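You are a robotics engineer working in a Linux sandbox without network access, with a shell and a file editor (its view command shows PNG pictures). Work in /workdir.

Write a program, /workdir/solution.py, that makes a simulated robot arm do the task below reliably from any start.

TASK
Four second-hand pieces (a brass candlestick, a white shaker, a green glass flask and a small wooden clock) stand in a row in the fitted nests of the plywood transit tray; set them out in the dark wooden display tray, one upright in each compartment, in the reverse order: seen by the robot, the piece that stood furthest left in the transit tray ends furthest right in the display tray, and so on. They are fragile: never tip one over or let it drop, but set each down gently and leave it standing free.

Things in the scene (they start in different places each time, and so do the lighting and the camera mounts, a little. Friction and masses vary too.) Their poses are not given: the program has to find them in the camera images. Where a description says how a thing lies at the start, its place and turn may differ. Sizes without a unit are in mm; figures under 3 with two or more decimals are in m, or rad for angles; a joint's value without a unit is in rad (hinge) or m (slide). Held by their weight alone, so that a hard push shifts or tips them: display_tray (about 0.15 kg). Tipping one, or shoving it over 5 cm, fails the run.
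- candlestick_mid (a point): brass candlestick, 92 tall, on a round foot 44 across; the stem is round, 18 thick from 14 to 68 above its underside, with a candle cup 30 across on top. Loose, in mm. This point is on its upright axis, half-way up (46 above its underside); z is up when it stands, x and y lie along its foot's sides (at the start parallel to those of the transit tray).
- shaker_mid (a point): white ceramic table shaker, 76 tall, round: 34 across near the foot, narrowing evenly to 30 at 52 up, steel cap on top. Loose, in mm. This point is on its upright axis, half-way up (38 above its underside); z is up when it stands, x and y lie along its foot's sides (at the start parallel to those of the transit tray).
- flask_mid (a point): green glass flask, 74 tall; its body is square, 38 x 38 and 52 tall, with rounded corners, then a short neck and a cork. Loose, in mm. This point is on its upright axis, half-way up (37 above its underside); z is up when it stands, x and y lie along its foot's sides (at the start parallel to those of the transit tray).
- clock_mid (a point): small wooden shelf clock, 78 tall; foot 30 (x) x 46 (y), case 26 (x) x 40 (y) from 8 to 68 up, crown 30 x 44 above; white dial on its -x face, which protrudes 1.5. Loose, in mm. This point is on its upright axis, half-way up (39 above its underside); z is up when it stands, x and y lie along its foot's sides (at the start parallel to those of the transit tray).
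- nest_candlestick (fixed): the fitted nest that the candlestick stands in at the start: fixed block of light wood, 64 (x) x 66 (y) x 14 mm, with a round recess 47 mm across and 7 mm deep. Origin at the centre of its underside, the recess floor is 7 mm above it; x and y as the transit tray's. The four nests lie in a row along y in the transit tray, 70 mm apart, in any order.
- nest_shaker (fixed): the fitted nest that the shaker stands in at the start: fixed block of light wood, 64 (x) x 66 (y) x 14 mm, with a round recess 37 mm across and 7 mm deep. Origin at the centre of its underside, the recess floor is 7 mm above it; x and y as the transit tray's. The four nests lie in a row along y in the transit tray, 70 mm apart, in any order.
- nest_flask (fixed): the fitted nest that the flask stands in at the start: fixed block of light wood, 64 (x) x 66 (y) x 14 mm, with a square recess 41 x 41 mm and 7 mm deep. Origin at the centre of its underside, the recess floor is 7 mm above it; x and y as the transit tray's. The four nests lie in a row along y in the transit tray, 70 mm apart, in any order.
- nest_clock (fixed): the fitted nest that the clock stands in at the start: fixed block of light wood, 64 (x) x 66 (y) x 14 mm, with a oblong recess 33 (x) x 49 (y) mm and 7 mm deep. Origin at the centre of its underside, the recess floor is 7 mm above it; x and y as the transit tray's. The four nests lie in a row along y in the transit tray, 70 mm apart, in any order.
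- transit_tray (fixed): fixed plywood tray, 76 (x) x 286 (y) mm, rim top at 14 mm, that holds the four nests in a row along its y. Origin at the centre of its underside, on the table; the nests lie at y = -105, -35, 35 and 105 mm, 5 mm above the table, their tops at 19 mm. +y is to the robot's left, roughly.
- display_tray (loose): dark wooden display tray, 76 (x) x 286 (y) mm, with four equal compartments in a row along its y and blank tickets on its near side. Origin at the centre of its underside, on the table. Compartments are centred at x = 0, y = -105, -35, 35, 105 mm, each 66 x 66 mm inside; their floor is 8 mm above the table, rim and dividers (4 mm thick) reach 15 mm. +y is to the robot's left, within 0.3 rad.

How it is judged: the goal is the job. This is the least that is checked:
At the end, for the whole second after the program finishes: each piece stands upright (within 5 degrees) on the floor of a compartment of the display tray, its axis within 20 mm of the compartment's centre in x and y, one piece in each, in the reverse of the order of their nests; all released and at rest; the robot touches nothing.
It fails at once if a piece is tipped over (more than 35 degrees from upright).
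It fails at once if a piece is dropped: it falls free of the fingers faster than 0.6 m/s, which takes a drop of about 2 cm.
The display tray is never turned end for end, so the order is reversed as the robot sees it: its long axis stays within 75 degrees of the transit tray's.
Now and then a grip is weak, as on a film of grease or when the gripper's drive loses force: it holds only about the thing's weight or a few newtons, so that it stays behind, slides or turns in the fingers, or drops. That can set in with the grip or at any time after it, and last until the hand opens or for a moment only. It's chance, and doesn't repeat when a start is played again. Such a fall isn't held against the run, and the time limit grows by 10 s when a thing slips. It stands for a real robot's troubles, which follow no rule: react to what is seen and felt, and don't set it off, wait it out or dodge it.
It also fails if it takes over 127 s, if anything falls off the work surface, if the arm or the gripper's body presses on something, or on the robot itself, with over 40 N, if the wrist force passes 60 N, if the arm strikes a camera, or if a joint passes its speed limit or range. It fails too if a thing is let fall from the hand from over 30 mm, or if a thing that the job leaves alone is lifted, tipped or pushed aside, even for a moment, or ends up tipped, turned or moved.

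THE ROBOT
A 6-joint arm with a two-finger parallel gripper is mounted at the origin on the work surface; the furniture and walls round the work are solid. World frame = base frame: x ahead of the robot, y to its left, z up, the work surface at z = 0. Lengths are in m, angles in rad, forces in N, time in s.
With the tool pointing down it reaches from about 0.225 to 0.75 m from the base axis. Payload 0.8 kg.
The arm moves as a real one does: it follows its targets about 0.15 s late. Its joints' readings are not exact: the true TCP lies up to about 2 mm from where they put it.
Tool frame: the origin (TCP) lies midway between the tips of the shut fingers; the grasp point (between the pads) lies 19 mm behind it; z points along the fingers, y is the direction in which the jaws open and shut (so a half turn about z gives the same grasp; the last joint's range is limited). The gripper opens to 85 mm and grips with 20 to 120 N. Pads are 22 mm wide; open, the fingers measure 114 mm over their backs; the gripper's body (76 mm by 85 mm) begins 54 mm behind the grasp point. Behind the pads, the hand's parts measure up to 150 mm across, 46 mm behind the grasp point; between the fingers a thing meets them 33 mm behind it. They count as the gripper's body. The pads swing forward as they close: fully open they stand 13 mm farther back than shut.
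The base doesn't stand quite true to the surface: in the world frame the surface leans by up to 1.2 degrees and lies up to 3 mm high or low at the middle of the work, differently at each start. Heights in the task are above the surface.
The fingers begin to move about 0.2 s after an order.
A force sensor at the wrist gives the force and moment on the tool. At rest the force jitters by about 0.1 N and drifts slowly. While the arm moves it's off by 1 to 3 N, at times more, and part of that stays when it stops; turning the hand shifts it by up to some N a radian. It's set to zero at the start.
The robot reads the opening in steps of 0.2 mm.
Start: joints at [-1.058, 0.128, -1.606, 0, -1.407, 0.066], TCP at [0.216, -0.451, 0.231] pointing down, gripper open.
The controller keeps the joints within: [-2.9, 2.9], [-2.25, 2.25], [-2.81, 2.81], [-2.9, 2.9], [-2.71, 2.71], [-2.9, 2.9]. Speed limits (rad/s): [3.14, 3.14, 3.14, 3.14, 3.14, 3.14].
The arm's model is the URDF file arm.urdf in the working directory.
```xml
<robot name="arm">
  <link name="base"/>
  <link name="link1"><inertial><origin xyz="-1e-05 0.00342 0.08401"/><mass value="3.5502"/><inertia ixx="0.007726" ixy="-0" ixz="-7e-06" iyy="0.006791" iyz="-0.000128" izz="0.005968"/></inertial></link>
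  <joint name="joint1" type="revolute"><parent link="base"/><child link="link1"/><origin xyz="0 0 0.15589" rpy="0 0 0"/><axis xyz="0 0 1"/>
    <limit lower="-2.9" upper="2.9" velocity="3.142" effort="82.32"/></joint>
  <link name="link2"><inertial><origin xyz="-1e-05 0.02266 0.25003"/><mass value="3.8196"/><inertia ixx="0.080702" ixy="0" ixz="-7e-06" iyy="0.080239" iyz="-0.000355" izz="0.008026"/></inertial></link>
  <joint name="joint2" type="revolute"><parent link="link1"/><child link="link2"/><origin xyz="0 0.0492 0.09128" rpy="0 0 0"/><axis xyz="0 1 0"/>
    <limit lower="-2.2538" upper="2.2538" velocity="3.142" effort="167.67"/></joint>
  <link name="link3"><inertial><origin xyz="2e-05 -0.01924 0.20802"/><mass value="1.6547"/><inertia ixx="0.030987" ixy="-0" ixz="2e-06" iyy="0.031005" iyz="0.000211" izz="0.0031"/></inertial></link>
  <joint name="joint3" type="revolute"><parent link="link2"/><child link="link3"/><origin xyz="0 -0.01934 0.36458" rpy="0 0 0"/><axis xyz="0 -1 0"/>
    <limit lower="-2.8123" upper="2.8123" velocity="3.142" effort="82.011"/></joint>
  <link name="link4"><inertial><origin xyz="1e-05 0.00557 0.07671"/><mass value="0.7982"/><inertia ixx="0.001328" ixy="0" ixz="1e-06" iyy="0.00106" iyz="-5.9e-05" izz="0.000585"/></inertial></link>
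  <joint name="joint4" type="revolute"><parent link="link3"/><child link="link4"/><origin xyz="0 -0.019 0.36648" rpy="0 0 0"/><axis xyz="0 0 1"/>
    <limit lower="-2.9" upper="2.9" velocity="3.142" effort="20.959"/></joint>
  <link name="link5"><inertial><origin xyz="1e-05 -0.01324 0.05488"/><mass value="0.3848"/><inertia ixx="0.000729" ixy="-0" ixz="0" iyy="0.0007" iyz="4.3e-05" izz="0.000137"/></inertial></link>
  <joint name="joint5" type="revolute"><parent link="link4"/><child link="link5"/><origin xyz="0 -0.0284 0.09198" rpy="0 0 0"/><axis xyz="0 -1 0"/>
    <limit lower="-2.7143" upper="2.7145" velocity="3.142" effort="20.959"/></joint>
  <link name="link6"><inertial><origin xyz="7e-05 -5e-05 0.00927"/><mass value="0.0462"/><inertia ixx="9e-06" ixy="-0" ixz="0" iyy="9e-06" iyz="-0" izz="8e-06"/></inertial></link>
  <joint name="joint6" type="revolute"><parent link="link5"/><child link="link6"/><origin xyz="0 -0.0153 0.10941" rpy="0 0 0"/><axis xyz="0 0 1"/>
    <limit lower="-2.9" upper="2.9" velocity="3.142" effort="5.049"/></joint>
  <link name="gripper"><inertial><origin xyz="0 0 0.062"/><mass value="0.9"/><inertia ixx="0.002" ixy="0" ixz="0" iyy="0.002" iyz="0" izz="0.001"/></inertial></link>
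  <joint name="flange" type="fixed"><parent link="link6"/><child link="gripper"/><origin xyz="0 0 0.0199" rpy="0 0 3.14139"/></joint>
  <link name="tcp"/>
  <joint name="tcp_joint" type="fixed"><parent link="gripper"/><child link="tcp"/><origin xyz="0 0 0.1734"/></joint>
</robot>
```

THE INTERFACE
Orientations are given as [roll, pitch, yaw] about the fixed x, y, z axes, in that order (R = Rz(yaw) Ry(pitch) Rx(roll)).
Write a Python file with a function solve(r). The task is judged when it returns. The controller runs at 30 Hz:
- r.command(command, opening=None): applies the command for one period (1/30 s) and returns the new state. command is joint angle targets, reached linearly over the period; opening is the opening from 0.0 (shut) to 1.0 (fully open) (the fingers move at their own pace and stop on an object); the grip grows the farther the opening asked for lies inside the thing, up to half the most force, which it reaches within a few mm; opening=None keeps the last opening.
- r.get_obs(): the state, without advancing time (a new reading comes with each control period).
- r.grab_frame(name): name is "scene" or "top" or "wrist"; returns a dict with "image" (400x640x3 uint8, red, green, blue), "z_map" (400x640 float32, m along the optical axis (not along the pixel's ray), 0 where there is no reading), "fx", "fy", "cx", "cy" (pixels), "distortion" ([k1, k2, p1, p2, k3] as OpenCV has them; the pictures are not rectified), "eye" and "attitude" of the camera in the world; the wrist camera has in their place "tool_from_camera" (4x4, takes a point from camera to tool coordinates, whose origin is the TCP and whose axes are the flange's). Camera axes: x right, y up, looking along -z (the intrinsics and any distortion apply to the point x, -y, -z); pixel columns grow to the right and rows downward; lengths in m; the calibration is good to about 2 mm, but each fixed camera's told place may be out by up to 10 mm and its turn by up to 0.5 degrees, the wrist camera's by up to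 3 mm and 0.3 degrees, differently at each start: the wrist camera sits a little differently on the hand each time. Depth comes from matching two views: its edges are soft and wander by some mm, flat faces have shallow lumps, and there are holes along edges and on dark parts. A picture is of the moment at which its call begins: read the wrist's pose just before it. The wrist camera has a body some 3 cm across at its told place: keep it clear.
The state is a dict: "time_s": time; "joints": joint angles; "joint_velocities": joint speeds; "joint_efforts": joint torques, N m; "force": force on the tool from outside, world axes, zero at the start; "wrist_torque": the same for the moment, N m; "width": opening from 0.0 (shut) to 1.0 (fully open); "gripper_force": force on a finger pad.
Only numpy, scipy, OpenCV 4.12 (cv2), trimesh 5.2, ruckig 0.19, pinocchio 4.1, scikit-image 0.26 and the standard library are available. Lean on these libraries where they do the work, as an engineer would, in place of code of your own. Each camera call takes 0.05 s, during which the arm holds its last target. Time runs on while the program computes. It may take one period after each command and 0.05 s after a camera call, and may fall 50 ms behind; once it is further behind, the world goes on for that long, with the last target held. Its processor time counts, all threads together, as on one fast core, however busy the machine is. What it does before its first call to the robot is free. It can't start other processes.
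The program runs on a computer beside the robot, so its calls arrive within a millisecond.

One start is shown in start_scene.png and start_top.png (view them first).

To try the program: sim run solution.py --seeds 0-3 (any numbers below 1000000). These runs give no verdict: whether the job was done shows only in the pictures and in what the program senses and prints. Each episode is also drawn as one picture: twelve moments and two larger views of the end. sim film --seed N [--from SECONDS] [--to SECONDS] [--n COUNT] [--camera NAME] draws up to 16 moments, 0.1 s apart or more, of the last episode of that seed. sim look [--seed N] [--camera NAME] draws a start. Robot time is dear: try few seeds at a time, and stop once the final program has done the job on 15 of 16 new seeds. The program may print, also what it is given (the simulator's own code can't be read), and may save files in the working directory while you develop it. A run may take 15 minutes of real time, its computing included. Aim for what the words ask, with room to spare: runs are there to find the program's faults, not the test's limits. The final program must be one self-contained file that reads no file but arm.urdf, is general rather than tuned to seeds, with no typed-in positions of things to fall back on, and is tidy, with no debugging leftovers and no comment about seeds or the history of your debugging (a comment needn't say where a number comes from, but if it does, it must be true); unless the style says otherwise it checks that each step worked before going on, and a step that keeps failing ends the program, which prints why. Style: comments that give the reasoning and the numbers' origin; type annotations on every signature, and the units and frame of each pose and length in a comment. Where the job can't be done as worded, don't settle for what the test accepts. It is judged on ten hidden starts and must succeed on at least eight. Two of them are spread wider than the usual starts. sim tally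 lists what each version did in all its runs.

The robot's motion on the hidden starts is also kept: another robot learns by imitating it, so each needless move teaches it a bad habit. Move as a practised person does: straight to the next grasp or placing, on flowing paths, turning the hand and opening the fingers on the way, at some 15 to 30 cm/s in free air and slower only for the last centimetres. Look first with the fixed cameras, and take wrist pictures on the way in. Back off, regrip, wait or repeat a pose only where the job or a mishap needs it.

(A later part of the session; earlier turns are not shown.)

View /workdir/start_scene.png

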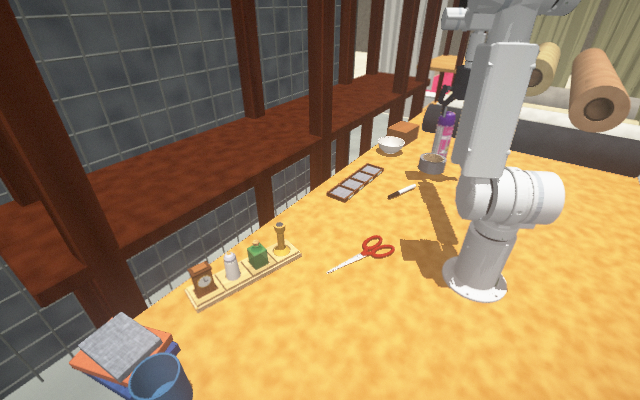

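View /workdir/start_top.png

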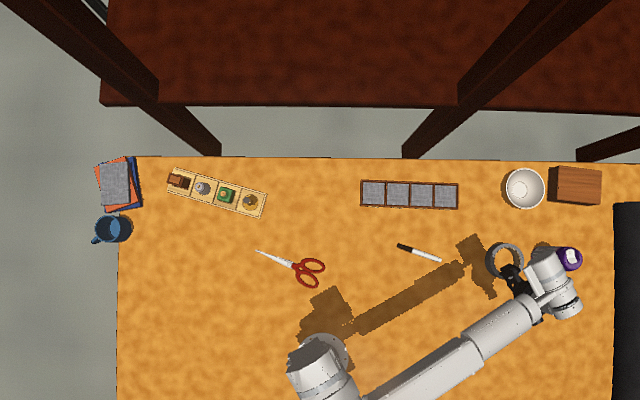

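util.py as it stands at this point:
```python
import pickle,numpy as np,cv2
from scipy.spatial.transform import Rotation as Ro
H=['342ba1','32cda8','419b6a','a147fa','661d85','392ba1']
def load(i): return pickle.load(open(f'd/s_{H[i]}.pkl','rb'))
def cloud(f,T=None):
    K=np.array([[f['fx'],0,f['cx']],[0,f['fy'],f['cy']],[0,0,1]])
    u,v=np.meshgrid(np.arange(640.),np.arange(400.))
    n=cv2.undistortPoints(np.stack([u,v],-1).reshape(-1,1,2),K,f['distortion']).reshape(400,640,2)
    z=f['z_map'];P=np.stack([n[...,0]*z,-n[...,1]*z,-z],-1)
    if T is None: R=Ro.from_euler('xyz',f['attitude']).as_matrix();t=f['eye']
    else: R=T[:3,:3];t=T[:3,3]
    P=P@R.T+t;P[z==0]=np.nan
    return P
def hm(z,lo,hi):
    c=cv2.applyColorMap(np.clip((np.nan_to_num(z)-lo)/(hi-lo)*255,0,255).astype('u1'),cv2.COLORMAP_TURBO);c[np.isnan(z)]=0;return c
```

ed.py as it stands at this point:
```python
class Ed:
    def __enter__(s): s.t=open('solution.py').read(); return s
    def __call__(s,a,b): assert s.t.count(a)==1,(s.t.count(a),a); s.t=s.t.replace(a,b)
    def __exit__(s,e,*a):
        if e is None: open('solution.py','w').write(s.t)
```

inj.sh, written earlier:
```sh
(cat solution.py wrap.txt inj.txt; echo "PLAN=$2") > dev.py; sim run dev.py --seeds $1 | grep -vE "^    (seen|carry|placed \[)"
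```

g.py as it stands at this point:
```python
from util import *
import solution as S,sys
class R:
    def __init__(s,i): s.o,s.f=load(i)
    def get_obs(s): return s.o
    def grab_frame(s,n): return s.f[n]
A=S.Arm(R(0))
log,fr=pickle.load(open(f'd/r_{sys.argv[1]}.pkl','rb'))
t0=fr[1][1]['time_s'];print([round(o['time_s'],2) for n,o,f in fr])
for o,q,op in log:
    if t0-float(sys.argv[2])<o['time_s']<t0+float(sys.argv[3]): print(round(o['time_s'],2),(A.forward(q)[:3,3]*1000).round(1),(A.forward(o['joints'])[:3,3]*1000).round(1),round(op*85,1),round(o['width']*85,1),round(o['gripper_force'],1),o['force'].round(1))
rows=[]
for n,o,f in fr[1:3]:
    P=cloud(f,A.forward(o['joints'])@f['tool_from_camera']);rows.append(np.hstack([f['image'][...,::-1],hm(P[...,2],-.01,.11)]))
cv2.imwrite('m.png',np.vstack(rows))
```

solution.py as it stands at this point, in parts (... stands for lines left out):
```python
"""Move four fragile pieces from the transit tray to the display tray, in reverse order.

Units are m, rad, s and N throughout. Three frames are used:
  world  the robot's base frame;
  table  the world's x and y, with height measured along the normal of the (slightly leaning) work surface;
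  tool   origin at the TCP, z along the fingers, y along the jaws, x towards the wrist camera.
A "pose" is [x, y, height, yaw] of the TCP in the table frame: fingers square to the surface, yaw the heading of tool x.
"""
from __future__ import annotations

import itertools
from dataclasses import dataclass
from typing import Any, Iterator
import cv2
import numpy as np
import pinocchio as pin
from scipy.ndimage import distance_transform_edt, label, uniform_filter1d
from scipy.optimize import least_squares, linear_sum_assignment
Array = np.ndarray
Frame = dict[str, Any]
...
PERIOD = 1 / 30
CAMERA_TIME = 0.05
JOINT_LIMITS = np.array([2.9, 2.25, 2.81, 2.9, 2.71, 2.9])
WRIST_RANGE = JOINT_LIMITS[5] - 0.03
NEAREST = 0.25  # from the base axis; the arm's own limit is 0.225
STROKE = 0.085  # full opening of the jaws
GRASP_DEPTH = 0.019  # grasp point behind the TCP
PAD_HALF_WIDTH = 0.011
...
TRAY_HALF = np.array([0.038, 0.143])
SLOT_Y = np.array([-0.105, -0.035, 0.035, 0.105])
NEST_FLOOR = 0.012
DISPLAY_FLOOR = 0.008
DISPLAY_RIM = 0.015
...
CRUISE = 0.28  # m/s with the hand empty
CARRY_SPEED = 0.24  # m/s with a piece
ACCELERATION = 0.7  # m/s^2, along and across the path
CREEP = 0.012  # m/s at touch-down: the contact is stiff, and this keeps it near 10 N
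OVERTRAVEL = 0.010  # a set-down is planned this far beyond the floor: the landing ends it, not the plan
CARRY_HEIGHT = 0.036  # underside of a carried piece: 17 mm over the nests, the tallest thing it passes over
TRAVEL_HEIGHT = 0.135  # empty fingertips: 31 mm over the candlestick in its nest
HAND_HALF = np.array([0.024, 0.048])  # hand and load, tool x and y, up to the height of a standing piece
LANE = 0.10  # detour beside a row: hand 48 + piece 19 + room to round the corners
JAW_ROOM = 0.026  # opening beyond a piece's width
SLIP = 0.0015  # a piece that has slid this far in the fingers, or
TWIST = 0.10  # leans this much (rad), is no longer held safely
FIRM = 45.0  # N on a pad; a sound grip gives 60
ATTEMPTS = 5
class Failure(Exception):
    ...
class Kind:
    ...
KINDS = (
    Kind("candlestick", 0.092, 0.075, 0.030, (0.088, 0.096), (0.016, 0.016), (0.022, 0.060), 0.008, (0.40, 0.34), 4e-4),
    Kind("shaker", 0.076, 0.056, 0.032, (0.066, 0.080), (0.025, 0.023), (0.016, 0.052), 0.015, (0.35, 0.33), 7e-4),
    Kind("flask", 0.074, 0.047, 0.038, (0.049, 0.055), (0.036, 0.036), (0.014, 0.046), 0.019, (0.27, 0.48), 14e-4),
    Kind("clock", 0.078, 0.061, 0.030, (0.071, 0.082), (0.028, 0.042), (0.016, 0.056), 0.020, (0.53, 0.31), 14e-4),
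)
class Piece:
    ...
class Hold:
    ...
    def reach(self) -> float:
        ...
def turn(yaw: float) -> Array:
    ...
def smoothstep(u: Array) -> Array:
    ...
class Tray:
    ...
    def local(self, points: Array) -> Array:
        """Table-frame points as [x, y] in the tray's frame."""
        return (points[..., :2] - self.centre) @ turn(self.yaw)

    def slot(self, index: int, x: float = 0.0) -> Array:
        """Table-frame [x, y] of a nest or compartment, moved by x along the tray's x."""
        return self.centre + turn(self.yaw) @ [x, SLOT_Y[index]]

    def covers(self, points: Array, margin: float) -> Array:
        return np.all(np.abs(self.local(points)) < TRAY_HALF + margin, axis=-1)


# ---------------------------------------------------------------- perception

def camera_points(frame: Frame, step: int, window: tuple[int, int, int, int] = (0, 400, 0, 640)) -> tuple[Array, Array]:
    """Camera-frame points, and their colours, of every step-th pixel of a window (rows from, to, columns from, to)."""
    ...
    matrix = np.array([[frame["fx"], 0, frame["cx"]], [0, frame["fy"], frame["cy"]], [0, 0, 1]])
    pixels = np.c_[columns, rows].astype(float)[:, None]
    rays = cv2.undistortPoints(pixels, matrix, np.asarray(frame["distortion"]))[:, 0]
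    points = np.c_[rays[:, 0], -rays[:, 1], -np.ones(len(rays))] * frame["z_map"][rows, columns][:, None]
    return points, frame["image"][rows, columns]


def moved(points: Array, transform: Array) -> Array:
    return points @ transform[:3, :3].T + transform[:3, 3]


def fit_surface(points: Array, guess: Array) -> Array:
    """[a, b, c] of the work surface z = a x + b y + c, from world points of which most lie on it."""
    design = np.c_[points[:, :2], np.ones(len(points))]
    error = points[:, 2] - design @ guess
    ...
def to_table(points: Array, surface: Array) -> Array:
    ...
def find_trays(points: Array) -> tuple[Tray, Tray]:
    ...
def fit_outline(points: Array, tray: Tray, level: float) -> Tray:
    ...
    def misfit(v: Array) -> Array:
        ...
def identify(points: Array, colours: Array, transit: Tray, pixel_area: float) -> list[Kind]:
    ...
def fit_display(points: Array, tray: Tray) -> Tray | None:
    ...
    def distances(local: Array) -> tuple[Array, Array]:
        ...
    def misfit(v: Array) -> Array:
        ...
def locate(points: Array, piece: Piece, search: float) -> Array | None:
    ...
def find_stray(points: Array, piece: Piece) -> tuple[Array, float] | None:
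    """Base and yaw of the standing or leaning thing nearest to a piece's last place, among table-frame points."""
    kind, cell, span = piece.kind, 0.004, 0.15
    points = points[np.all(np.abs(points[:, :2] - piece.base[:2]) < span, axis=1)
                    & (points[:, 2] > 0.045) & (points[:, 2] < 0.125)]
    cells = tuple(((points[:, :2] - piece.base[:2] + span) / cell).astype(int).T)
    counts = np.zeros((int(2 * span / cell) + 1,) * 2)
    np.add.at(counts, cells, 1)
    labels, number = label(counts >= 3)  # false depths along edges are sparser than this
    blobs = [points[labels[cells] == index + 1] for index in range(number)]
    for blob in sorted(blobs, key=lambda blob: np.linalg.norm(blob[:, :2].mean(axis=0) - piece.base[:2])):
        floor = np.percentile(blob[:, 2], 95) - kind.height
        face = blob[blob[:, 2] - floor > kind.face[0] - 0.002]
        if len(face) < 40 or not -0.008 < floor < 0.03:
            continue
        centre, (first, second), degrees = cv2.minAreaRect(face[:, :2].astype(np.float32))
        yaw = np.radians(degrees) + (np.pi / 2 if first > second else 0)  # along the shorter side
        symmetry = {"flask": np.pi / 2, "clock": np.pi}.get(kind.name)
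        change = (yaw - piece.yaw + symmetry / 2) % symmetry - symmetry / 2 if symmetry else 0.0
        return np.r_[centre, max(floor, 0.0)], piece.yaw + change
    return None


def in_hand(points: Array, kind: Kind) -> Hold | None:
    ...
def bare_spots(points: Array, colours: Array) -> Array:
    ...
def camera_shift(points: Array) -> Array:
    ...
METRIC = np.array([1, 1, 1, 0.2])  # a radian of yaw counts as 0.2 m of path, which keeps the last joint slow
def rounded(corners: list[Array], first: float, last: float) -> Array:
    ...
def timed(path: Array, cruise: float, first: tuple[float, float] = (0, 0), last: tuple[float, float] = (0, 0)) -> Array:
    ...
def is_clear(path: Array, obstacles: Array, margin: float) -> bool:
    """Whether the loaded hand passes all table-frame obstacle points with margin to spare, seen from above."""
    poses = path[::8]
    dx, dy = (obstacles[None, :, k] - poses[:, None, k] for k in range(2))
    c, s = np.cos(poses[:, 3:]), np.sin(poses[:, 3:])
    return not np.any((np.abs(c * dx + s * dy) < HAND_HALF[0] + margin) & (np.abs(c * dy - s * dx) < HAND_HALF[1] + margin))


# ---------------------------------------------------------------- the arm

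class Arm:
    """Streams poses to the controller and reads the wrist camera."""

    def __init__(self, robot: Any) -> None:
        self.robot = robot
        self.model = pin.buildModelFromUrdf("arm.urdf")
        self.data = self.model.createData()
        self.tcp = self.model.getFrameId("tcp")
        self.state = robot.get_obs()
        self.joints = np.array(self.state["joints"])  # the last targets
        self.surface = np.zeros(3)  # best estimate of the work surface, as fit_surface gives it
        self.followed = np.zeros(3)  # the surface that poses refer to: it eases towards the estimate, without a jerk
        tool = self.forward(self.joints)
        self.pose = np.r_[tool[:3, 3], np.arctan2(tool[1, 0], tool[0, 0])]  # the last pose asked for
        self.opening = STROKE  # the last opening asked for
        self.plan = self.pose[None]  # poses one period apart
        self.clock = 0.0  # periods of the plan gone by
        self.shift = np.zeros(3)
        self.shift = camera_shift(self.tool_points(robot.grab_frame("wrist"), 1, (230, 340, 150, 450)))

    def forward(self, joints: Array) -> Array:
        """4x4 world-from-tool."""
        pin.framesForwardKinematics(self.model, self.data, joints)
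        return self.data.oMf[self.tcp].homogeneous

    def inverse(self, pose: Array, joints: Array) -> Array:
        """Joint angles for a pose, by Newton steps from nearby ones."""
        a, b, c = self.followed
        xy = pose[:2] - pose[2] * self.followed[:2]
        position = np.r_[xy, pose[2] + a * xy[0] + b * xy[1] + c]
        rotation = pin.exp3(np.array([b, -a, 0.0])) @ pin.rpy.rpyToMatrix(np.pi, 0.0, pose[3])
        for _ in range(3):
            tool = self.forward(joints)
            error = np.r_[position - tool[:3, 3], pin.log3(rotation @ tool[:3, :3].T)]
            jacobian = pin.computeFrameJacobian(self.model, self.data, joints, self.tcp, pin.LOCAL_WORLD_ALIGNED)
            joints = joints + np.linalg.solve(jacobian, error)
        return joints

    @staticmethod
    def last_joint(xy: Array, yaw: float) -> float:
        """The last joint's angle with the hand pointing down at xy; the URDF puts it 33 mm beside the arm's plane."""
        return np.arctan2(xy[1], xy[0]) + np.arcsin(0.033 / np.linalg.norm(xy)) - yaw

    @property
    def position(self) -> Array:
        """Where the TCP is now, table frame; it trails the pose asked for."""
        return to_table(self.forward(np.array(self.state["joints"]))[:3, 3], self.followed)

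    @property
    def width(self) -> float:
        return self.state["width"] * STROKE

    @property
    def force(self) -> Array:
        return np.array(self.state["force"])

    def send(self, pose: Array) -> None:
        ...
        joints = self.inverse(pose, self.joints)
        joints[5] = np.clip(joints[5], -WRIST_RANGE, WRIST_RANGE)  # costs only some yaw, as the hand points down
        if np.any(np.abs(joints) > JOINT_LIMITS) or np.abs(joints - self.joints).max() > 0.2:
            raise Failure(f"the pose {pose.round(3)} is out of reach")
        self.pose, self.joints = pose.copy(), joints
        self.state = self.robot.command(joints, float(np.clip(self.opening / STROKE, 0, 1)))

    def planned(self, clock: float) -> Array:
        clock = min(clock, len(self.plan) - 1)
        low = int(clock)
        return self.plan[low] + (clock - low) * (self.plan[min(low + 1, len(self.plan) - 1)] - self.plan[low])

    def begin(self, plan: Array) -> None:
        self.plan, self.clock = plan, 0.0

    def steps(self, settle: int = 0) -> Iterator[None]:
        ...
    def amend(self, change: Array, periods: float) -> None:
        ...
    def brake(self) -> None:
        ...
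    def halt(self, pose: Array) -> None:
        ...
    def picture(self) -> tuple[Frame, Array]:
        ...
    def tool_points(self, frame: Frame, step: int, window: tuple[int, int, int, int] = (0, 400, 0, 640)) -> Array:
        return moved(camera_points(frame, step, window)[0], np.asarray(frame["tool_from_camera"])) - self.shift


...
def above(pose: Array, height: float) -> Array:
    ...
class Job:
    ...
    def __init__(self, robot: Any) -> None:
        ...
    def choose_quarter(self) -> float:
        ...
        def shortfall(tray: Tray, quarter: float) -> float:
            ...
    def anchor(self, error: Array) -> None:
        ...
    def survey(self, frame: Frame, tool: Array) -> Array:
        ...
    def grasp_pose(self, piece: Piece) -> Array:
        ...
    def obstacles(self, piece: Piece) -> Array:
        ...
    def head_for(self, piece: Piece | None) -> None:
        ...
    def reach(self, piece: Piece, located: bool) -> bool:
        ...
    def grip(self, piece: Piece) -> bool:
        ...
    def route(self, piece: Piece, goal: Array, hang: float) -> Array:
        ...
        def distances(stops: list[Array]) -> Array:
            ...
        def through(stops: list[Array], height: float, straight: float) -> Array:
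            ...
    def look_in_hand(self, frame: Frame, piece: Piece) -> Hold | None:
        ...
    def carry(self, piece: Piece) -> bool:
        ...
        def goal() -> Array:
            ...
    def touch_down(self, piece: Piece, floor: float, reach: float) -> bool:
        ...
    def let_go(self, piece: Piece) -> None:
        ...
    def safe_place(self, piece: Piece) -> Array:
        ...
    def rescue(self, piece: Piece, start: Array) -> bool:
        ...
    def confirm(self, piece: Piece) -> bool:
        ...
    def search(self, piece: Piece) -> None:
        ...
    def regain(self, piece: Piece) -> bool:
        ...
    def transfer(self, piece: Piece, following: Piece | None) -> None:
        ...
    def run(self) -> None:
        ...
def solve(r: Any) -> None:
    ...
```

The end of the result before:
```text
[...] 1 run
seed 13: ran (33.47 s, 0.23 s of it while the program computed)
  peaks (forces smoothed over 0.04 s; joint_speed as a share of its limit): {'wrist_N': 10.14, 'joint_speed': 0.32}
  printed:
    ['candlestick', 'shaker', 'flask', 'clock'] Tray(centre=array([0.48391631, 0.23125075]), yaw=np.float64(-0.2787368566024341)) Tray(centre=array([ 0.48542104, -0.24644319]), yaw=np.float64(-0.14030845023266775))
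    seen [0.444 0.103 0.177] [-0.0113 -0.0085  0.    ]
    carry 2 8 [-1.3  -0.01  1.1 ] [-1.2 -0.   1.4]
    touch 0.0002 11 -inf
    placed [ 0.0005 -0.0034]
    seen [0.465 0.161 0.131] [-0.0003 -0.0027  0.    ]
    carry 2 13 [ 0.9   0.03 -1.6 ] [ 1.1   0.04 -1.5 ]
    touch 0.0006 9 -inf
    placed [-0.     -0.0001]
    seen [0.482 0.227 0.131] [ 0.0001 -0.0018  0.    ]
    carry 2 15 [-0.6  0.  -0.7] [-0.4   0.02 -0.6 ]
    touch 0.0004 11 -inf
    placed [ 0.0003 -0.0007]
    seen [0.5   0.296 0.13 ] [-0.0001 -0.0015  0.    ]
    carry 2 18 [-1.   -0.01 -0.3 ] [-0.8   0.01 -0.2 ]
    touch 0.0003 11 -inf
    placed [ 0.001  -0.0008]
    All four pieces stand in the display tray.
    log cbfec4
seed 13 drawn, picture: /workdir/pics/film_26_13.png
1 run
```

```bash
cd /workdir; cat > sp.py <<'E'
from util import *
import solution as S,sys
class R:
    def __init__(s,i): s.o,s.f=load(i)
    def get_obs(s): return s.o
    def grab_frame(s,n): return s.f[n]
A=S.Arm(R(0));log,fr=pickle.load(open(f'd/r_{sys.argv[1]}.pkl','rb'))
t=np.array([o['time_s'] for o,_,_ in log]);P=np.array([A.forward(o['joints'])[:3,3] for o,_,_ in log]);w=np.array([o['width'] for o,_,_ in log])
v=np.linalg.norm(np.diff(P,axis=0),axis=1)/np.diff(t)
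im=np.full((900,1600,3),255,'u1')
def pl(x,y,c): cv2.polylines(im,[np.c_[x,y].astype('i4')],False,c,1,cv2.LINE_AA)
for k in range(4): cv2.line(im,(0,400-k*100),(1600,400-k*100),(200,200,200))
pl(t[1:]*46,400-v*1000,(0,0,0));pl(t*46,400-P[:,2]*1000,(255,0,0));pl(t*46,400-w*85,(0,0,255))
pl(800-P[:,1]*1400,1150-P[:,0]*1400,(0,0,0));cv2.imwrite('m.png',im)
E
python3 sp.py cbfec4; grep -v '#DBG' solution.py | sed -n '/^class Job/,$p'
```

View /workdir/m.png

```text
class Job:
    """What is known of the scene, and the steps that move a piece."""

    def __init__(self, robot: Any) -> None:
        self.arm = Arm(robot)
        frame = robot.grab_frame("top")
        points, colours = camera_points(frame, 1)
        points = points @ pin.rpy.rpyToMatrix(np.asarray(frame["attitude"], float)).T + frame["eye"]
        ahead = (np.linalg.norm(points[:, :2], axis=1) < 0.8) & (points[:, 0] > 0.15) & (np.abs(points[:, 2] - 0.06) < 0.1)
        self.arm.surface = fit_surface(points[ahead][::5], np.zeros(3))
        points, colours = to_table(points[ahead], self.arm.surface), colours[ahead]
        self.transit, self.display = find_trays(points)
        kinds = identify(points, colours, self.transit, (frame["eye"][2] / frame["fx"]) ** 2)
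        self.pieces = [Piece(kind, 3 - nest, np.r_[self.transit.slot(nest), NEST_FLOOR], self.transit.yaw)
                       for nest, kind in enumerate(kinds)]
        tall = points[(points[:, 2] > 0.024) & ~self.transit.covers(points, 0.012)]
        self.clutter = tall[np.unique(np.round(tall[:, :2] / 0.01), axis=0, return_index=True)[1]]
        self.bare = bare_spots(points, colours)
        self.anchored = False  # whether the top camera's error has been taken out
        self.quarter = self.choose_quarter()

    def choose_quarter(self) -> float:
        """Heading of tool x relative to a piece's x: a quarter turn either way sets the jaws across the row.

        The turn to the right is much nearer the start, and is taken unless the last joint would run out. That
        matters most at the fitted nests; a compartment has room for a piece that is turned a little.
        """
        def shortfall(tray: Tray, quarter: float) -> float:
            ends = [self.arm.last_joint(tray.slot(end), tray.yaw + quarter) for end in (0, 3)]
            return max(np.abs(ends).max() - WRIST_RANGE, 0.0)

        right, left = (5 * shortfall(self.transit, q) + shortfall(self.display, q) for q in (-np.pi / 2, np.pi / 2))
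        return -np.pi / 2 if right < left + 0.08 else np.pi / 2

    def anchor(self, error: Array) -> None:
        """Move all that the top camera placed by its error [x, y], as the first wrist picture shows it."""
        for placed in [self.transit.centre, self.display.centre, self.clutter, self.bare] + [p.base for p in self.pieces]:
            placed[..., :2] += error
        self.anchored = True

    def survey(self, frame: Frame, tool: Array) -> Array:
        """Table-frame points of a wrist picture. Those beside the trays renew the estimate of the surface."""
        arm = self.arm
        points = moved(arm.tool_points(frame, 2, (0, 340, 60, 580)), tool)
        sample = points[::5]
        beside = ~(self.transit.covers(sample, 0.015) | self.display.covers(sample, 0.015))
        arm.surface = fit_surface(sample[beside], arm.surface)
        return to_table(points, arm.surface)

    def grasp_pose(self, piece: Piece) -> Array:
        return np.r_[piece.base[:2], piece.base[2] + piece.kind.grasp - GRASP_DEPTH, piece.yaw + self.quarter]

    def obstacles(self, piece: Piece) -> Array:
        """Table-frame points on top of all but this piece; the other pieces count as 38 x 44 mm boxes."""
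        box = np.array([[x, y] for x in (-0.019, 0, 0.019) for y in (-0.022, 0, 0.022)])
        tops = [np.c_[other.base[:2] + box @ turn(other.yaw).T, np.full(len(box), other.base[2] + other.kind.height)]
                for other in self.pieces if other is not piece]
        return np.vstack([self.clutter, *tops])

    def head_for(self, piece: Piece | None) -> None:
        """Begin the empty hand's way up, over the pieces and down round the given one; with none, only up."""
        start = self.arm.pose
        corners = [start, above(start, max(start[2], TRAVEL_HEIGHT))]
        if piece is None:
            self.arm.begin(timed(rounded(corners, 0, 0), CRUISE))
            return
        goal = self.grasp_pose(piece)
        top = piece.base[2] + piece.kind.height
        # Until the top camera's error is known, come in from higher up: that leaves time to steer.
        extra = 0.0 if self.anchored else 0.045
        path = rounded(corners + [above(goal, TRAVEL_HEIGHT + extra), goal], 0.105 - start[2], 0.105 + extra - goal[2])
        self.arm.begin(timed(path, CRUISE, last=(top - goal[2], 0.10)))

    def reach(self, piece: Piece, located: bool) -> bool:
        """Finish the way to a piece, steering by a wrist picture on the way in unless it is located already."""
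        arm = self.arm
        arm.opening = piece.kind.width + JAW_ROOM
        top = piece.base[2] + piece.kind.height
        free_force = arm.force
        for _ in arm.steps(settle=1):
            here = arm.position
            if np.linalg.norm(here[:2] - piece.base[:2]) > 0.03 or here[2] > top + 0.01:
                free_force = arm.force
            elif np.linalg.norm(arm.force - free_force) > 8:
                arm.halt(np.r_[here + [0, 0, 0.003], arm.pose[3]])
                print(f"The fingers met something on the way to the {piece.kind.name}.")
                piece.lost = True
                return False
            if located or np.linalg.norm(here[:2] - piece.base[:2]) > 0.03:
                continue
            base = locate(self.survey(*arm.picture()), piece, 0.025)
            if base is not None:
                if not self.anchored:
                    self.anchor(base[:2] - piece.base[:2])
                piece.base, located = base, True
                arm.amend(self.grasp_pose(piece) - arm.plan[-1], 10)
            elif arm.pose[2] < top + 0.015:
                arm.halt(above(arm.pose, top + 0.015))
                print(f"The {piece.kind.name} is not where it was thought to be.")
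                piece.lost = True
                return False
        return located

    def grip(self, piece: Piece) -> bool:
        """Shut the fingers, slowly over the last millimetres, and tell whether they hold the piece firmly."""
        arm, width = self.arm, piece.kind.width
        tight = width - 0.012  # well inside the piece, for the full grip
        waited = 0
        while waited < 12:  # periods: twice the fingers' delay
            pace = 0.004 if arm.opening > width + 0.008 else 0.002  # per period
            arm.opening = max(arm.opening - pace, tight)
            waited += arm.opening == tight
            arm.send(arm.pose)
            if arm.state["gripper_force"] > FIRM and abs(arm.width - width) < 0.007:
                arm.opening = tight
                return True
        print(f"No firm grip on the {piece.kind.name}: {arm.state['gripper_force']:.0f} N at {arm.width * 1000:.0f} mm.")
        piece.lost = abs(arm.width - width) > 0.007
        return False

    def route(self, piece: Piece, goal: Array, hang: float) -> Array:
        """The shortest clear path for a piece that hangs by hang below the TCP, from the present pose to goal.

        Fragile things are carried low, so the path swings round the near side of those that stand in the way. It
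        goes over them only where that side is blocked.
        """
        start = self.arm.pose
        inner = 3 if self.transit.centre[1] < self.display.centre[1] else 0
        options = [[start[:2], goal[:2]]]
        for lane in (LANE, LANE + 0.02):
            beside = [start[:2] - lane * turn(self.transit.yaw)[:, 0], self.transit.slot(inner, -lane),
                      self.display.slot(3 - inner, -lane), goal[:2] - lane * turn(self.display.yaw)[:, 0]]
            options += [[start[:2], *via, goal[:2]] for count in (1, 2) for via in itertools.combinations(beside, count)]

        def distances(stops: list[Array]) -> Array:
            return np.r_[0, np.cumsum(np.linalg.norm(np.diff(stops, axis=0), axis=1))]

        def through(stops: list[Array], height: float, straight: float) -> Array:
            yaws = start[3] + (goal[3] - start[3]) * (distances(stops) + 1e-6) / (distances(stops)[-1] + 1e-6)
            level = [np.r_[xy, height + hang, yaw] for xy, yaw in zip(stops, yaws)]
            return rounded([start, *level, goal], straight, straight + OVERTRAVEL + 0.002)

        obstacles = self.obstacles(piece)
        for stops in sorted(options, key=lambda stops: distances(stops)[-1]):
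            path = through(stops, max(CARRY_HEIGHT, piece.base[2] + 0.02), 0.014)
            if np.linalg.norm(path[:, :2], axis=1).min() > NEAREST and is_clear(path, obstacles, 0.012):
                return path
        return through(options[0], 0.125, 0.095)

    def look_in_hand(self, frame: Frame, piece: Piece) -> Hold | None:
        return in_hand(self.arm.tool_points(frame, 1, (130, 345, 255, 325)), piece.kind)

    def carry(self, piece: Piece) -> bool:
        """Lift a piece and set it down in its compartment, watching the grip. False if it ends up anywhere else."""
        arm = self.arm
        start = arm.pose
        hang = start[2] - piece.base[2]

        def goal() -> Array:
            return np.r_[self.display.slot(piece.slot), DISPLAY_FLOOR + hang - OVERTRAVEL, self.display.yaw + self.quarter]

        # The slow start lets a picture show that the piece comes along before the hand moves sideways.
        arm.begin(timed(self.route(piece, goal(), hang), CARRY_SPEED, (0.014, 0.05), (OVERTRAVEL + 0.003, CREEP)))
        gripped = self.look_in_hand(arm.picture()[0], piece)  # the arm lags, so this shows the piece still at rest
        if gripped is None:
            arm.halt(start)
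            return False
        last_look, lifted, fits = 0.0, False, 0
        for _ in arm.steps():
            here = arm.position
            away = np.linalg.norm(here[:2] - arm.plan[-1, :2])
            gap = here[2] - hang - DISPLAY_FLOOR
            if lifted and away < 0.02 and gap < 0.010 and arm.pose[2] < here[2]:
                break
            sound = arm.state["gripper_force"] > FIRM
            if sound and (arm.clock - last_look >= 4 if lifted else here[2] > start[2] + 0.002):
                frame, tool = arm.picture()
                last_look = arm.clock
                held = self.look_in_hand(frame, piece)
                sound = (held is not None and held.hang - gripped.hang < SLIP and abs(held.tilt) < TWIST
                         and abs(held.offset - gripped.offset) < 2 * SLIP)
                lifted = lifted or sound
                if sound and fits < 2 and away < 0.10 and gap > 0.02:
                    tray = fit_display(self.survey(frame, tool), self.display)
                    if tray:
                        self.display, fits = tray, fits + 1
                        arm.amend(goal() - arm.plan[-1], 10)
            if not sound:
                print(f"The {piece.kind.name} is slipping.")
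                return self.rescue(piece, start)
        return self.touch_down(piece, DISPLAY_FLOOR, hang)

    def touch_down(self, piece: Piece, floor: float, reach: float) -> bool:
        """Follow the plan's last descent until the piece lands, then let go. False if it has dropped out.

        The floor's height, and how far the piece reaches beyond the TCP, tell where to expect the landing. It is felt
        at the wrist or, when a weak grip gives way first, seen as the piece riding up between the fingers.
        """
        arm = self.arm
        forces: list[float] = []
        deepest, dropped = -np.inf, False
        for _ in arm.steps(settle=5):
            forces.append(arm.force[2])
            if len(forces) > 2 and forces[-1] - np.median(forces[-10:]) > 4.0:  # N: beyond what motion adds to it
                break
            if arm.position[2] - reach < floor - 0.001:
                held = self.look_in_hand(arm.picture()[0], piece)
                dropped = held is None
                if dropped or held.hang < deepest - 0.0007:
                    break
                deepest = max(deepest, held.hang)
        else:
            raise Failure(f"the {piece.kind.name} finds no floor to stand on")
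        arm.opening = piece.kind.width + JAW_ROOM
        arm.halt(above(arm.pose, arm.position[2]))
        piece.base, piece.yaw, piece.lost = np.r_[arm.pose[:2], floor], arm.pose[3] - self.quarter, dropped
        self.let_go(piece)
        return not dropped

    def let_go(self, piece: Piece) -> None:
        """Open the fingers, and stay until they are off the piece."""
        arm = self.arm
        arm.opening = piece.kind.width + JAW_ROOM
        for _ in range(45):
            if arm.width > piece.kind.width + 0.004:
                return
            arm.send(arm.pose)
        raise Failure("the fingers do not open")

    def safe_place(self, piece: Piece) -> Array:
        """[x, y, floor height, tool yaw] of the nearest place to stand the piece in hand: bare table or its compartment."""
        pose = self.arm.pose
        distance = np.linalg.norm(self.bare - pose[:2], axis=1)
        places = [np.r_[pose[:2] if distance[i] < 0.008 else self.bare[i], 0.0, pose[3]] for i in np.argsort(distance)[:300:5]]
        places.append(np.r_[self.display.slot(piece.slot), DISPLAY_FLOOR, self.display.yaw + self.quarter])
        # The compartment saves a second grip, which is worth 4 cm more of the way.
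        places.sort(key=lambda place: np.linalg.norm(place[:2] - pose[:2]) - (0.04 if place[2] else 0))
        obstacles = self.obstacles(piece)
        for place in places:
            if is_clear(np.linspace(pose, place, 200)[8:], obstacles, 0.006):
                return place
        raise Failure(f"there is no free place to stand the slipping {piece.kind.name}")

    def rescue(self, piece: Piece, start: Array) -> bool:
        """Stop and stand a slipping piece down: where it came from if it has only just left. True if in its compartment."""
        arm = self.arm
        slipped_at = arm.position
        left = np.linalg.norm(arm.pose[:2] - start[:2]) > 0.006
        if left:
            arm.brake()
        arm.halt(arm.pose if left else above(start, slipped_at[2]))
        held = self.look_in_hand(arm.picture()[0], piece)
        underside = arm.position[2] - held.hang if held else 0.0
        if held and not left and underside < piece.base[2] + 0.001:  # it stayed behind
            return False
        if not held or underside < 0.002 or arm.state["gripper_force"] < 0.5 or arm.width < piece.kind.width - 0.009:
            piece.base, piece.lost = np.r_[slipped_at[:2], 0.0], True  # it has come down by itself
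            return False
        pose, reach = arm.pose, held.reach
        place = self.safe_place(piece) if left else np.r_[piece.base, start[3]]
        travels = np.linalg.norm(place[:2] - pose[:2]) > 0.002
        height = max(pose[2], reach + 0.026) if travels else pose[2]  # clear of nests and rims, however far it has slid
        goal = above(place, min(place[2] + reach, height) - OVERTRAVEL)
        path = rounded([pose, above(pose, height), above(place, height), goal], 0.002, OVERTRAVEL + 0.010)
        arm.begin(timed(path, 0.12, last=(OVERTRAVEL + 0.004, CREEP)))
        for _ in arm.steps():
            here = arm.position
            if np.linalg.norm(here[:2] - goal[:2]) < 0.015 and here[2] - reach < place[2] + 0.012:
                break
            held = self.look_in_hand(arm.picture()[0], piece)
            if held is None:
                arm.brake()
                piece.base, piece.lost = np.r_[here[:2], 0.0], True
                return False
            if held.reach > reach + 0.001:  # it slides on, and so will land sooner
                arm.amend(np.array([0, 0, held.reach - reach, 0]), 4)
                reach = held.reach
        return self.touch_down(piece, place[2], reach) and left and place[2] == DISPLAY_FLOOR

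    def confirm(self, piece: Piece) -> bool:
        """On the way up from a piece, check that it stands upright in its compartment."""
        arm = self.arm
        for _ in arm.steps(settle=10):
            if arm.position[2] > DISPLAY_FLOOR + piece.kind.height - 0.005:
                break
        base = locate(self.survey(*arm.picture()), piece, 0.015)
        if base is None or np.linalg.norm(base[:2] - self.display.slot(piece.slot)) > 0.009:
            print(f"The {piece.kind.name} does not stand as it should.")
            arm.brake()
            piece.lost = True
            return False
        piece.base = base
        return True

    def search(self, piece: Piece) -> None:
        """After a mishap, rise above the piece's last place and find it again."""
        arm = self.arm
        height = TRAVEL_HEIGHT + 0.015
        for back in (0.03, 0.08, -0.03):  # with the hand a little short of it, the fingers hide least
            view = np.r_[piece.base[:2] - back * turn(arm.pose[3])[:, 0], height, arm.pose[3]]
            arm.begin(timed(rounded([arm.pose, above(arm.pose, height), view], 0.11 - arm.pose[2], 0), CRUISE))
            for _ in arm.steps(settle=3):
                if arm.position[2] > 0.11:
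                    arm.opening = STROKE
            points = self.survey(*arm.picture())
            for other in self.pieces:
                if other is not piece:
                    points = points[np.any(np.abs((points[:, :2] - other.base[:2]) @ turn(other.yaw)) > 0.026, axis=1)]
            found = find_stray(points, piece)
            if found:
                (piece.base, piece.yaw), piece.lost = found, False
                return
        raise Failure(f"the {piece.kind.name} is not to be found standing")

    def regain(self, piece: Piece) -> bool:
        """After a mishap, bring the open fingers round the piece again: on the spot if it still stands between them."""
        arm = self.arm
        self.let_go(piece)
        if not piece.lost:
            held = self.look_in_hand(arm.picture()[0], piece)
            if held and abs(held.tilt) < TWIST and abs(arm.position[2] - held.hang - piece.base[2]) < 0.004:
                piece.base[:2] = arm.pose[:2] + held.offset * turn(arm.pose[3])[:, 0]
                arm.begin(timed(rounded([arm.pose, self.grasp_pose(piece)], 0, 0), 0.10))
                return self.reach(piece, located=True)
        self.search(piece)
        self.head_for(piece)
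        return self.reach(piece, located=True)

    def transfer(self, piece: Piece, following: Piece | None) -> None:
        """Move one piece. The hand is on its way to it, and is left on its way to the following one."""
        for attempt in range(ATTEMPTS):
            ready = self.regain(piece) if attempt else self.reach(piece, located=False)
            if ready and self.grip(piece) and self.carry(piece):
                self.head_for(following)
                if self.confirm(piece):
                    return
        self.let_go(piece)
        raise Failure(f"the {piece.kind.name} is not in its compartment after {ATTEMPTS} attempts")

    def run(self) -> None:
        """Work from the right: that end is nearer the start, and the wrist camera then looks over empty places."""
        self.head_for(self.pieces[0])
        for piece, following in zip(self.pieces, [*self.pieces[1:], None]):
            self.transfer(piece, following)
        for _ in self.arm.steps(settle=5):
            pass


def solve(r: Any) -> None:
    try:
        Job(r).run()
        print("All four pieces stand in the display tray.")
    except Failure as failure:
        print(f"Stopped: {failure}.")
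```

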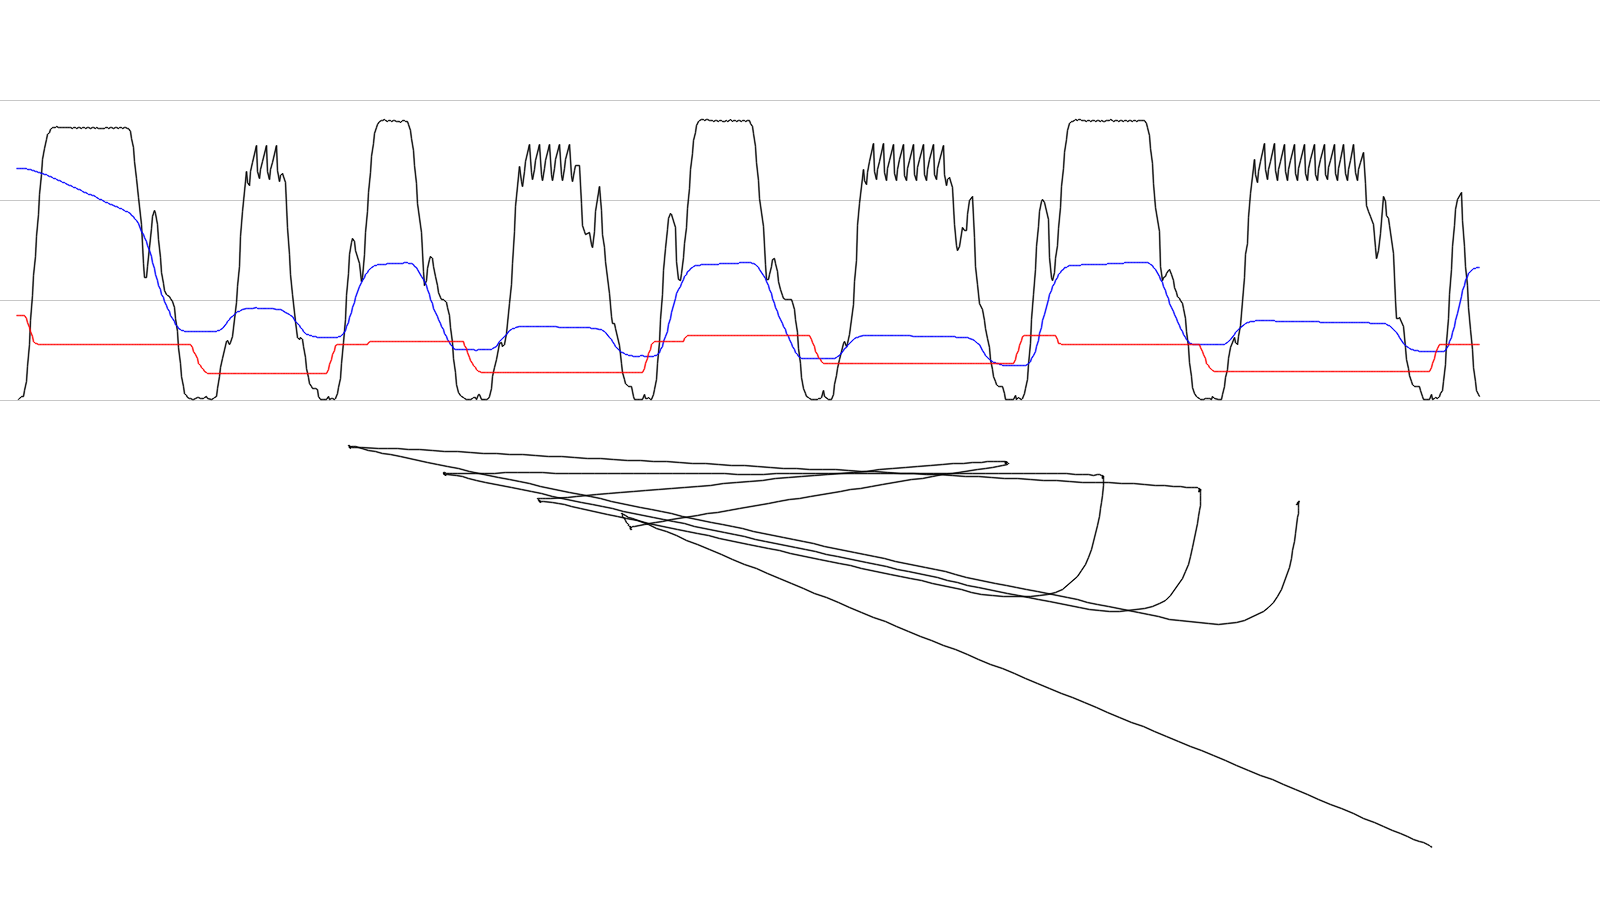

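```bash
cd /workdir; python3 - <<'E'
from ed import Ed
with Ed() as rep:
    rep("""        base = locate(self.survey(*arm.picture()), piece, 0.015)
""","""        points = self.survey(*arm.picture())
        self.display = fit_display(points, self.display) or self.display
        base = locate(points, piece, 0.015)
""")
    rep("""        if base is None or np.linalg.norm(base[:2] - self.display.slot(piece.slot)) > 0.009:
""","""        # The widest foot (46 mm in 66) would touch a rim 10 mm from the centre.
        if base is None or np.linalg.norm(base[:2] - self.display.slot(piece.slot)) > 0.009:
""")
    rep("""        yaw = np.radians(degrees)""","""        if max(first, second) > 0.06:  # no piece is that wide
            continue
        yaw = np.radians(degrees)""")
    rep("KINDS = (\n","""# Heights and widths are the task's; face_size, front, chroma and area were measured in camera pictures.
# Each grasp leaves the top at most 27 mm behind the grasp point (the hand is met at 33) and puts the pads on the
# cup, the upper body, the square body and the crown, so that the piece hangs from them.
KINDS = (
""")
    rep("""    def grasp_pose(self, piece: Piece) -> Array:
""","""    def grasp_pose(self, piece: Piece) -> Array:
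        \"\"\"The pose in which the fingers shut on a piece where it stands.\"\"\"
""")
    rep("""-> Hold | None:
        return in_hand""","""-> Hold | None:
        \"\"\"How the piece sits in the hand, from the part of a wrist picture that shows the gap between the fingers.\"\"\"
        return in_hand""")
    rep("""        return moved(camera_points(frame, step, window)[0]""","""        \"\"\"Tool-frame points of a wrist picture (see camera_points), less the camera's mounting error.\"\"\"
        return moved(camera_points(frame, step, window)[0]""")
    rep("""        self.shift = np.zeros(3)
""","""        self.shift = np.zeros(3)  # the wrist camera's mounting error, tool frame; the window below holds the pads
""")
    rep("""    def planned(self, clock: float) -> Array:
""","""    def planned(self, clock: float) -> Array:
        \"\"\"The plan's pose after a number of periods.\"\"\"
""")
    rep("""    def width(self) -> float:
""","""    def width(self) -> float:
        \"\"\"The opening between the pads, m.\"\"\"
""")
    rep("""    def force(self) -> Array:
""","""    def force(self) -> Array:
        \"\"\"The force on the tool, N, world axes.\"\"\"
""")
    rep("""transform: Array) -> Array:
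""","""transform: Array) -> Array:
    \"\"\"Points carried through a 4x4 transform.\"\"\"
""")
    rep("""margin: float) -> Array:
        return np.all""","""margin: float) -> Array:
        \"\"\"Which table-frame points lie over the tray or within margin of it.\"\"\"
        return np.all""")
    rep("""        self.clutter = tall""","""        # Table-frame points, one for each square centimetre, of the other things too tall to carry a piece over.
        self.clutter = tall""")
    rep("""        hang = start[2] - piece.base[2]
""","""        hang = start[2] - piece.base[2]  # of the piece's underside below the TCP
""")
    rep("""arm.force - free_force) > 8:""","""arm.force - free_force) > 8:  # N: motion alone adds up to 3""")
    rep("""        path = rounded(corners + [above(goal""","""        # Below 0.105, the top of the candlestick in its nest, the fingers move only straight up or down.
        path = rounded(corners + [above(goal""")
    rep("        return through(options[0], 0.125, 0.095)","        return through(options[0], 0.125, 0.095)  # 21 mm over the candlestick in its nest")
    rep("""            away = np.linalg.norm(here[:2] - arm.plan[-1, :2])
            gap = here[2] - hang - DISPLAY_FLOOR
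""","""            away = np.linalg.norm(here[:2] - arm.plan[-1, :2])  # from the compartment's centre
            gap = here[2] - hang - DISPLAY_FLOOR  # of the underside above the compartment's floor
""")
    rep('''"""Move four fragile pieces from the transit tray to the display tray, in reverse order.
''','''"""Move four fragile pieces from the transit tray to the display tray, in reverse order.

The top camera finds both trays and tells the pieces apart. Wrist pictures taken on the move then steer the hand onto
each piece and into its compartment, and watch the grip in between. A piece that slips is stood down and taken again.
''')
E
(sed 's/is_clear(path, obstacles, 0.012):/is_clear(path, obstacles, 0.012) and piece.slot==0:/' solution.py; cat wrap.txt) > dev.py; sim run dev.py --seeds 14 | grep -vE "^    (seen)"
bash inj.sh 15 "[('blip',.1),('blip',.3),('weak',.45),('blip',.15),('weak',2.0)]"
```

```text
seed 14: ran (37.2 s, 0.3 s of it while the program computed)
  peaks (forces smoothed over 0.04 s; joint_speed as a share of its limit): {'wrist_N': 13.29, 'joint_speed': 0.26}
  printed:
    ['candlestick', 'flask', 'shaker', 'clock'] Tray(centre=array([0.47169275, 0.10484674]), yaw=np.float64(0.13718097195004453)) Tray(centre=array([ 0.41635589, -0.24605928]), yaw=np.float64(0.2124863634285433))
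    over
    carry 2 11 [-0.5 -0.   1.4] [-0.4   0.01  1.8 ]
    touch 0.0005 9 -inf
    placed [ 0.0013 -0.0007]
    over
    carry 2 13 [ 0.2  0.  -1.3] [ 0.3   0.01 -1.1 ]
    touch 0.0007 10 -inf
    placed [0.0015 0.0002]
    over
    The shaker is slipping.
    18.2833 59.03261864428828 0.026385831381733022 [ 0.0009018  -0.00021558  0.08586156] [(1.5, 0.02, -0.9), (1.6, 0.03, -0.9), (1.6, 0.04, -0.9), (10.8, 0.05, -0.5)]
    rescue True Hold(hang=np.float64(0.047817552466779184), tilt=np.float64(0.058822342627173), offset=np.float64(-0.0005533873439587406)) 0.026385831381733022 59.05814123529126
    to [ 0.396  0.099  0.    -1.43 ] [ 0.467  0.101  0.159 -1.43 ]
    touch -0.0022 16 0.047929431870870634
    regain Hold(hang=np.float64(0.047734489963303844), tilt=np.float64(0.051455236938725266), offset=np.float64(-0.000666194852068076)) 0.04680908939548798
    over
    carry 2 15 [1.3  0.04 0.  ] [1.5  0.05 0.1 ]
    touch 0.0006 10 -inf
    placed [ 0.0008 -0.0012]
    over
    carry 2 18 [-0.1  0.  -0.6] [-0.1   0.02 -0.4 ]
    touch 0.0006 11 -inf
    placed [ 0.0011 -0.0002]
    All four pieces stand in the display tray.
    log 602713
seed 14 drawn, picture: /workdir/pics/film_27_14.png
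1 run
seed 15: ran (31.56 s, 0.23 s of it while the program computed)
  peaks (forces smoothed over 0.04 s; joint_speed as a share of its limit): {'wrist_N': 12.93, 'joint_speed': 0.3}
  printed:
    ['flask', 'candlestick', 'clock', 'shaker'] Tray(centre=array([ 0.45996764, -0.12842914]), yaw=np.float64(-0.09200567073789814)) Tray(centre=array([0.41174753, 0.19427489]), yaw=np.float64(-0.26135876995371193))
    INJECT blip 3.62
    The flask is slipping.
    4.075 60.0 0.03622055035128806 [-0.001065    0.00060297  0.01409224] [(0.5, 0.01, -0.1), (7.5, 0.01, -0.3)]
    rescue True Hold(hang=np.float64(0.035490809236360096), tilt=np.float64(0.006291069027957216), offset=np.float64(-0.00012177332324121715)) 0.03622055035128806 60.0
    to [ 0.375 -0.234  0.    -1.674] [ 0.41  -0.233  0.064 -1.674]
    touch 0.0011 10 -inf
    regain Hold(hang=np.float64(0.03538629734986285), tilt=np.float64(0.0118412100324172), offset=np.float64(-0.00047440337249488734)) 0.03657611466135693
    touch -0.0002 10 -inf
    The candlestick is slipping.
    14.7083 33.01106785671436 0.02734531615925059 [-8.76993994e-05  4.80437883e-05  3.45022308e-04] []
    rescue False Hold(hang=np.float64(0.05543703642890156), tilt=np.float64(0.011095430513385764), offset=np.float64(0.0012400752377514264)) 0.02830480093676815 10.492279976606369
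    to [ 0.457 -0.166  0.012 -1.663] [ 0.457 -0.166  0.068 -1.663]
    INJECT blip 14.86
    touch 0.0003 10 -inf
    regain Hold(hang=np.float64(0.05415019158189978), tilt=np.float64(0.012084122990489384), offset=np.float64(0.0009758953802372176)) 0.055990408707388695
    touch -0.0003 13 -inf
    placed None
    The candlestick does not stand as it should.
    search (array([0.42148629, 0.21992262, 0.00965639]), np.float64(-0.26488475211704965)) [0.42069654 0.21855225 0.008     ]
    INJECT weak 24.76
    The candlestick is slipping.
    24.975 15.915221571922302 0.028064929742388757 [-0.00028114  0.00039724  0.02319006] [(0.4, 0.01, 1.7), (0.4, 0.02, 1.7)]
    rescue False Hold(hang=np.float64(0.056189079401450646), tilt=np.float64(0.01102542171585571), offset=np.float64(0.0014131736061364104)) 0.02854467213114754 6.913816295564175
    to [ 0.421  0.22   0.01  -1.836] [ 0.421  0.22   0.089 -1.836]
    touch -0.0002 11 -inf
    regain Hold(hang=np.float64(0.055950022568903295), tilt=np.float64(0.002837609421059018), offset=np.float64(0.00210425698173973)) 0.05618871262444319
    The candlestick is slipping.
    27.3583 32.896805045893416 0.02734531615925059 [-6.24865846e-05 -8.40694208e-05  6.40933642e-04] []
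    rescue False Hold(hang=np.float64(0.05755796134701395), tilt=np.float64(0.0031122742317586808), offset=np.float64(-0.0003870639988342653)) 0.02854467213114754 6.9880057498812675
    regain Hold(hang=np.float64(0.05676690835359993), tilt=np.float64(0.01044798122092476), offset=np.float64(0.0003037247510936907)) 0.05695694612051912
    INJECT blip 28.74
    The candlestick is slipping.
    29.1583 60.0 0.026625702576112416 [-2.30427383e-04 -6.23801645e-05  1.48264519e-02] [(0.2, 0.02, 0.3), (10.2, 0.01, 1.6)]
    rescue False Hold(hang=np.float64(0.06618848905440784), tilt=np.float64(0.009301995095270894), offset=np.float64(0.001603984599358052)) 0.026625702576112416 60.0
    to [ 0.421  0.218  0.01  -1.836] [ 0.421  0.218  0.083 -1.836]
    touch 0.0001 19 -inf
    Stopped: the candlestick is not in its compartment after 5 attempts.
    log 2a487d
seed 15 drawn, picture: /workdir/pics/film_28_15.png
1 run
```

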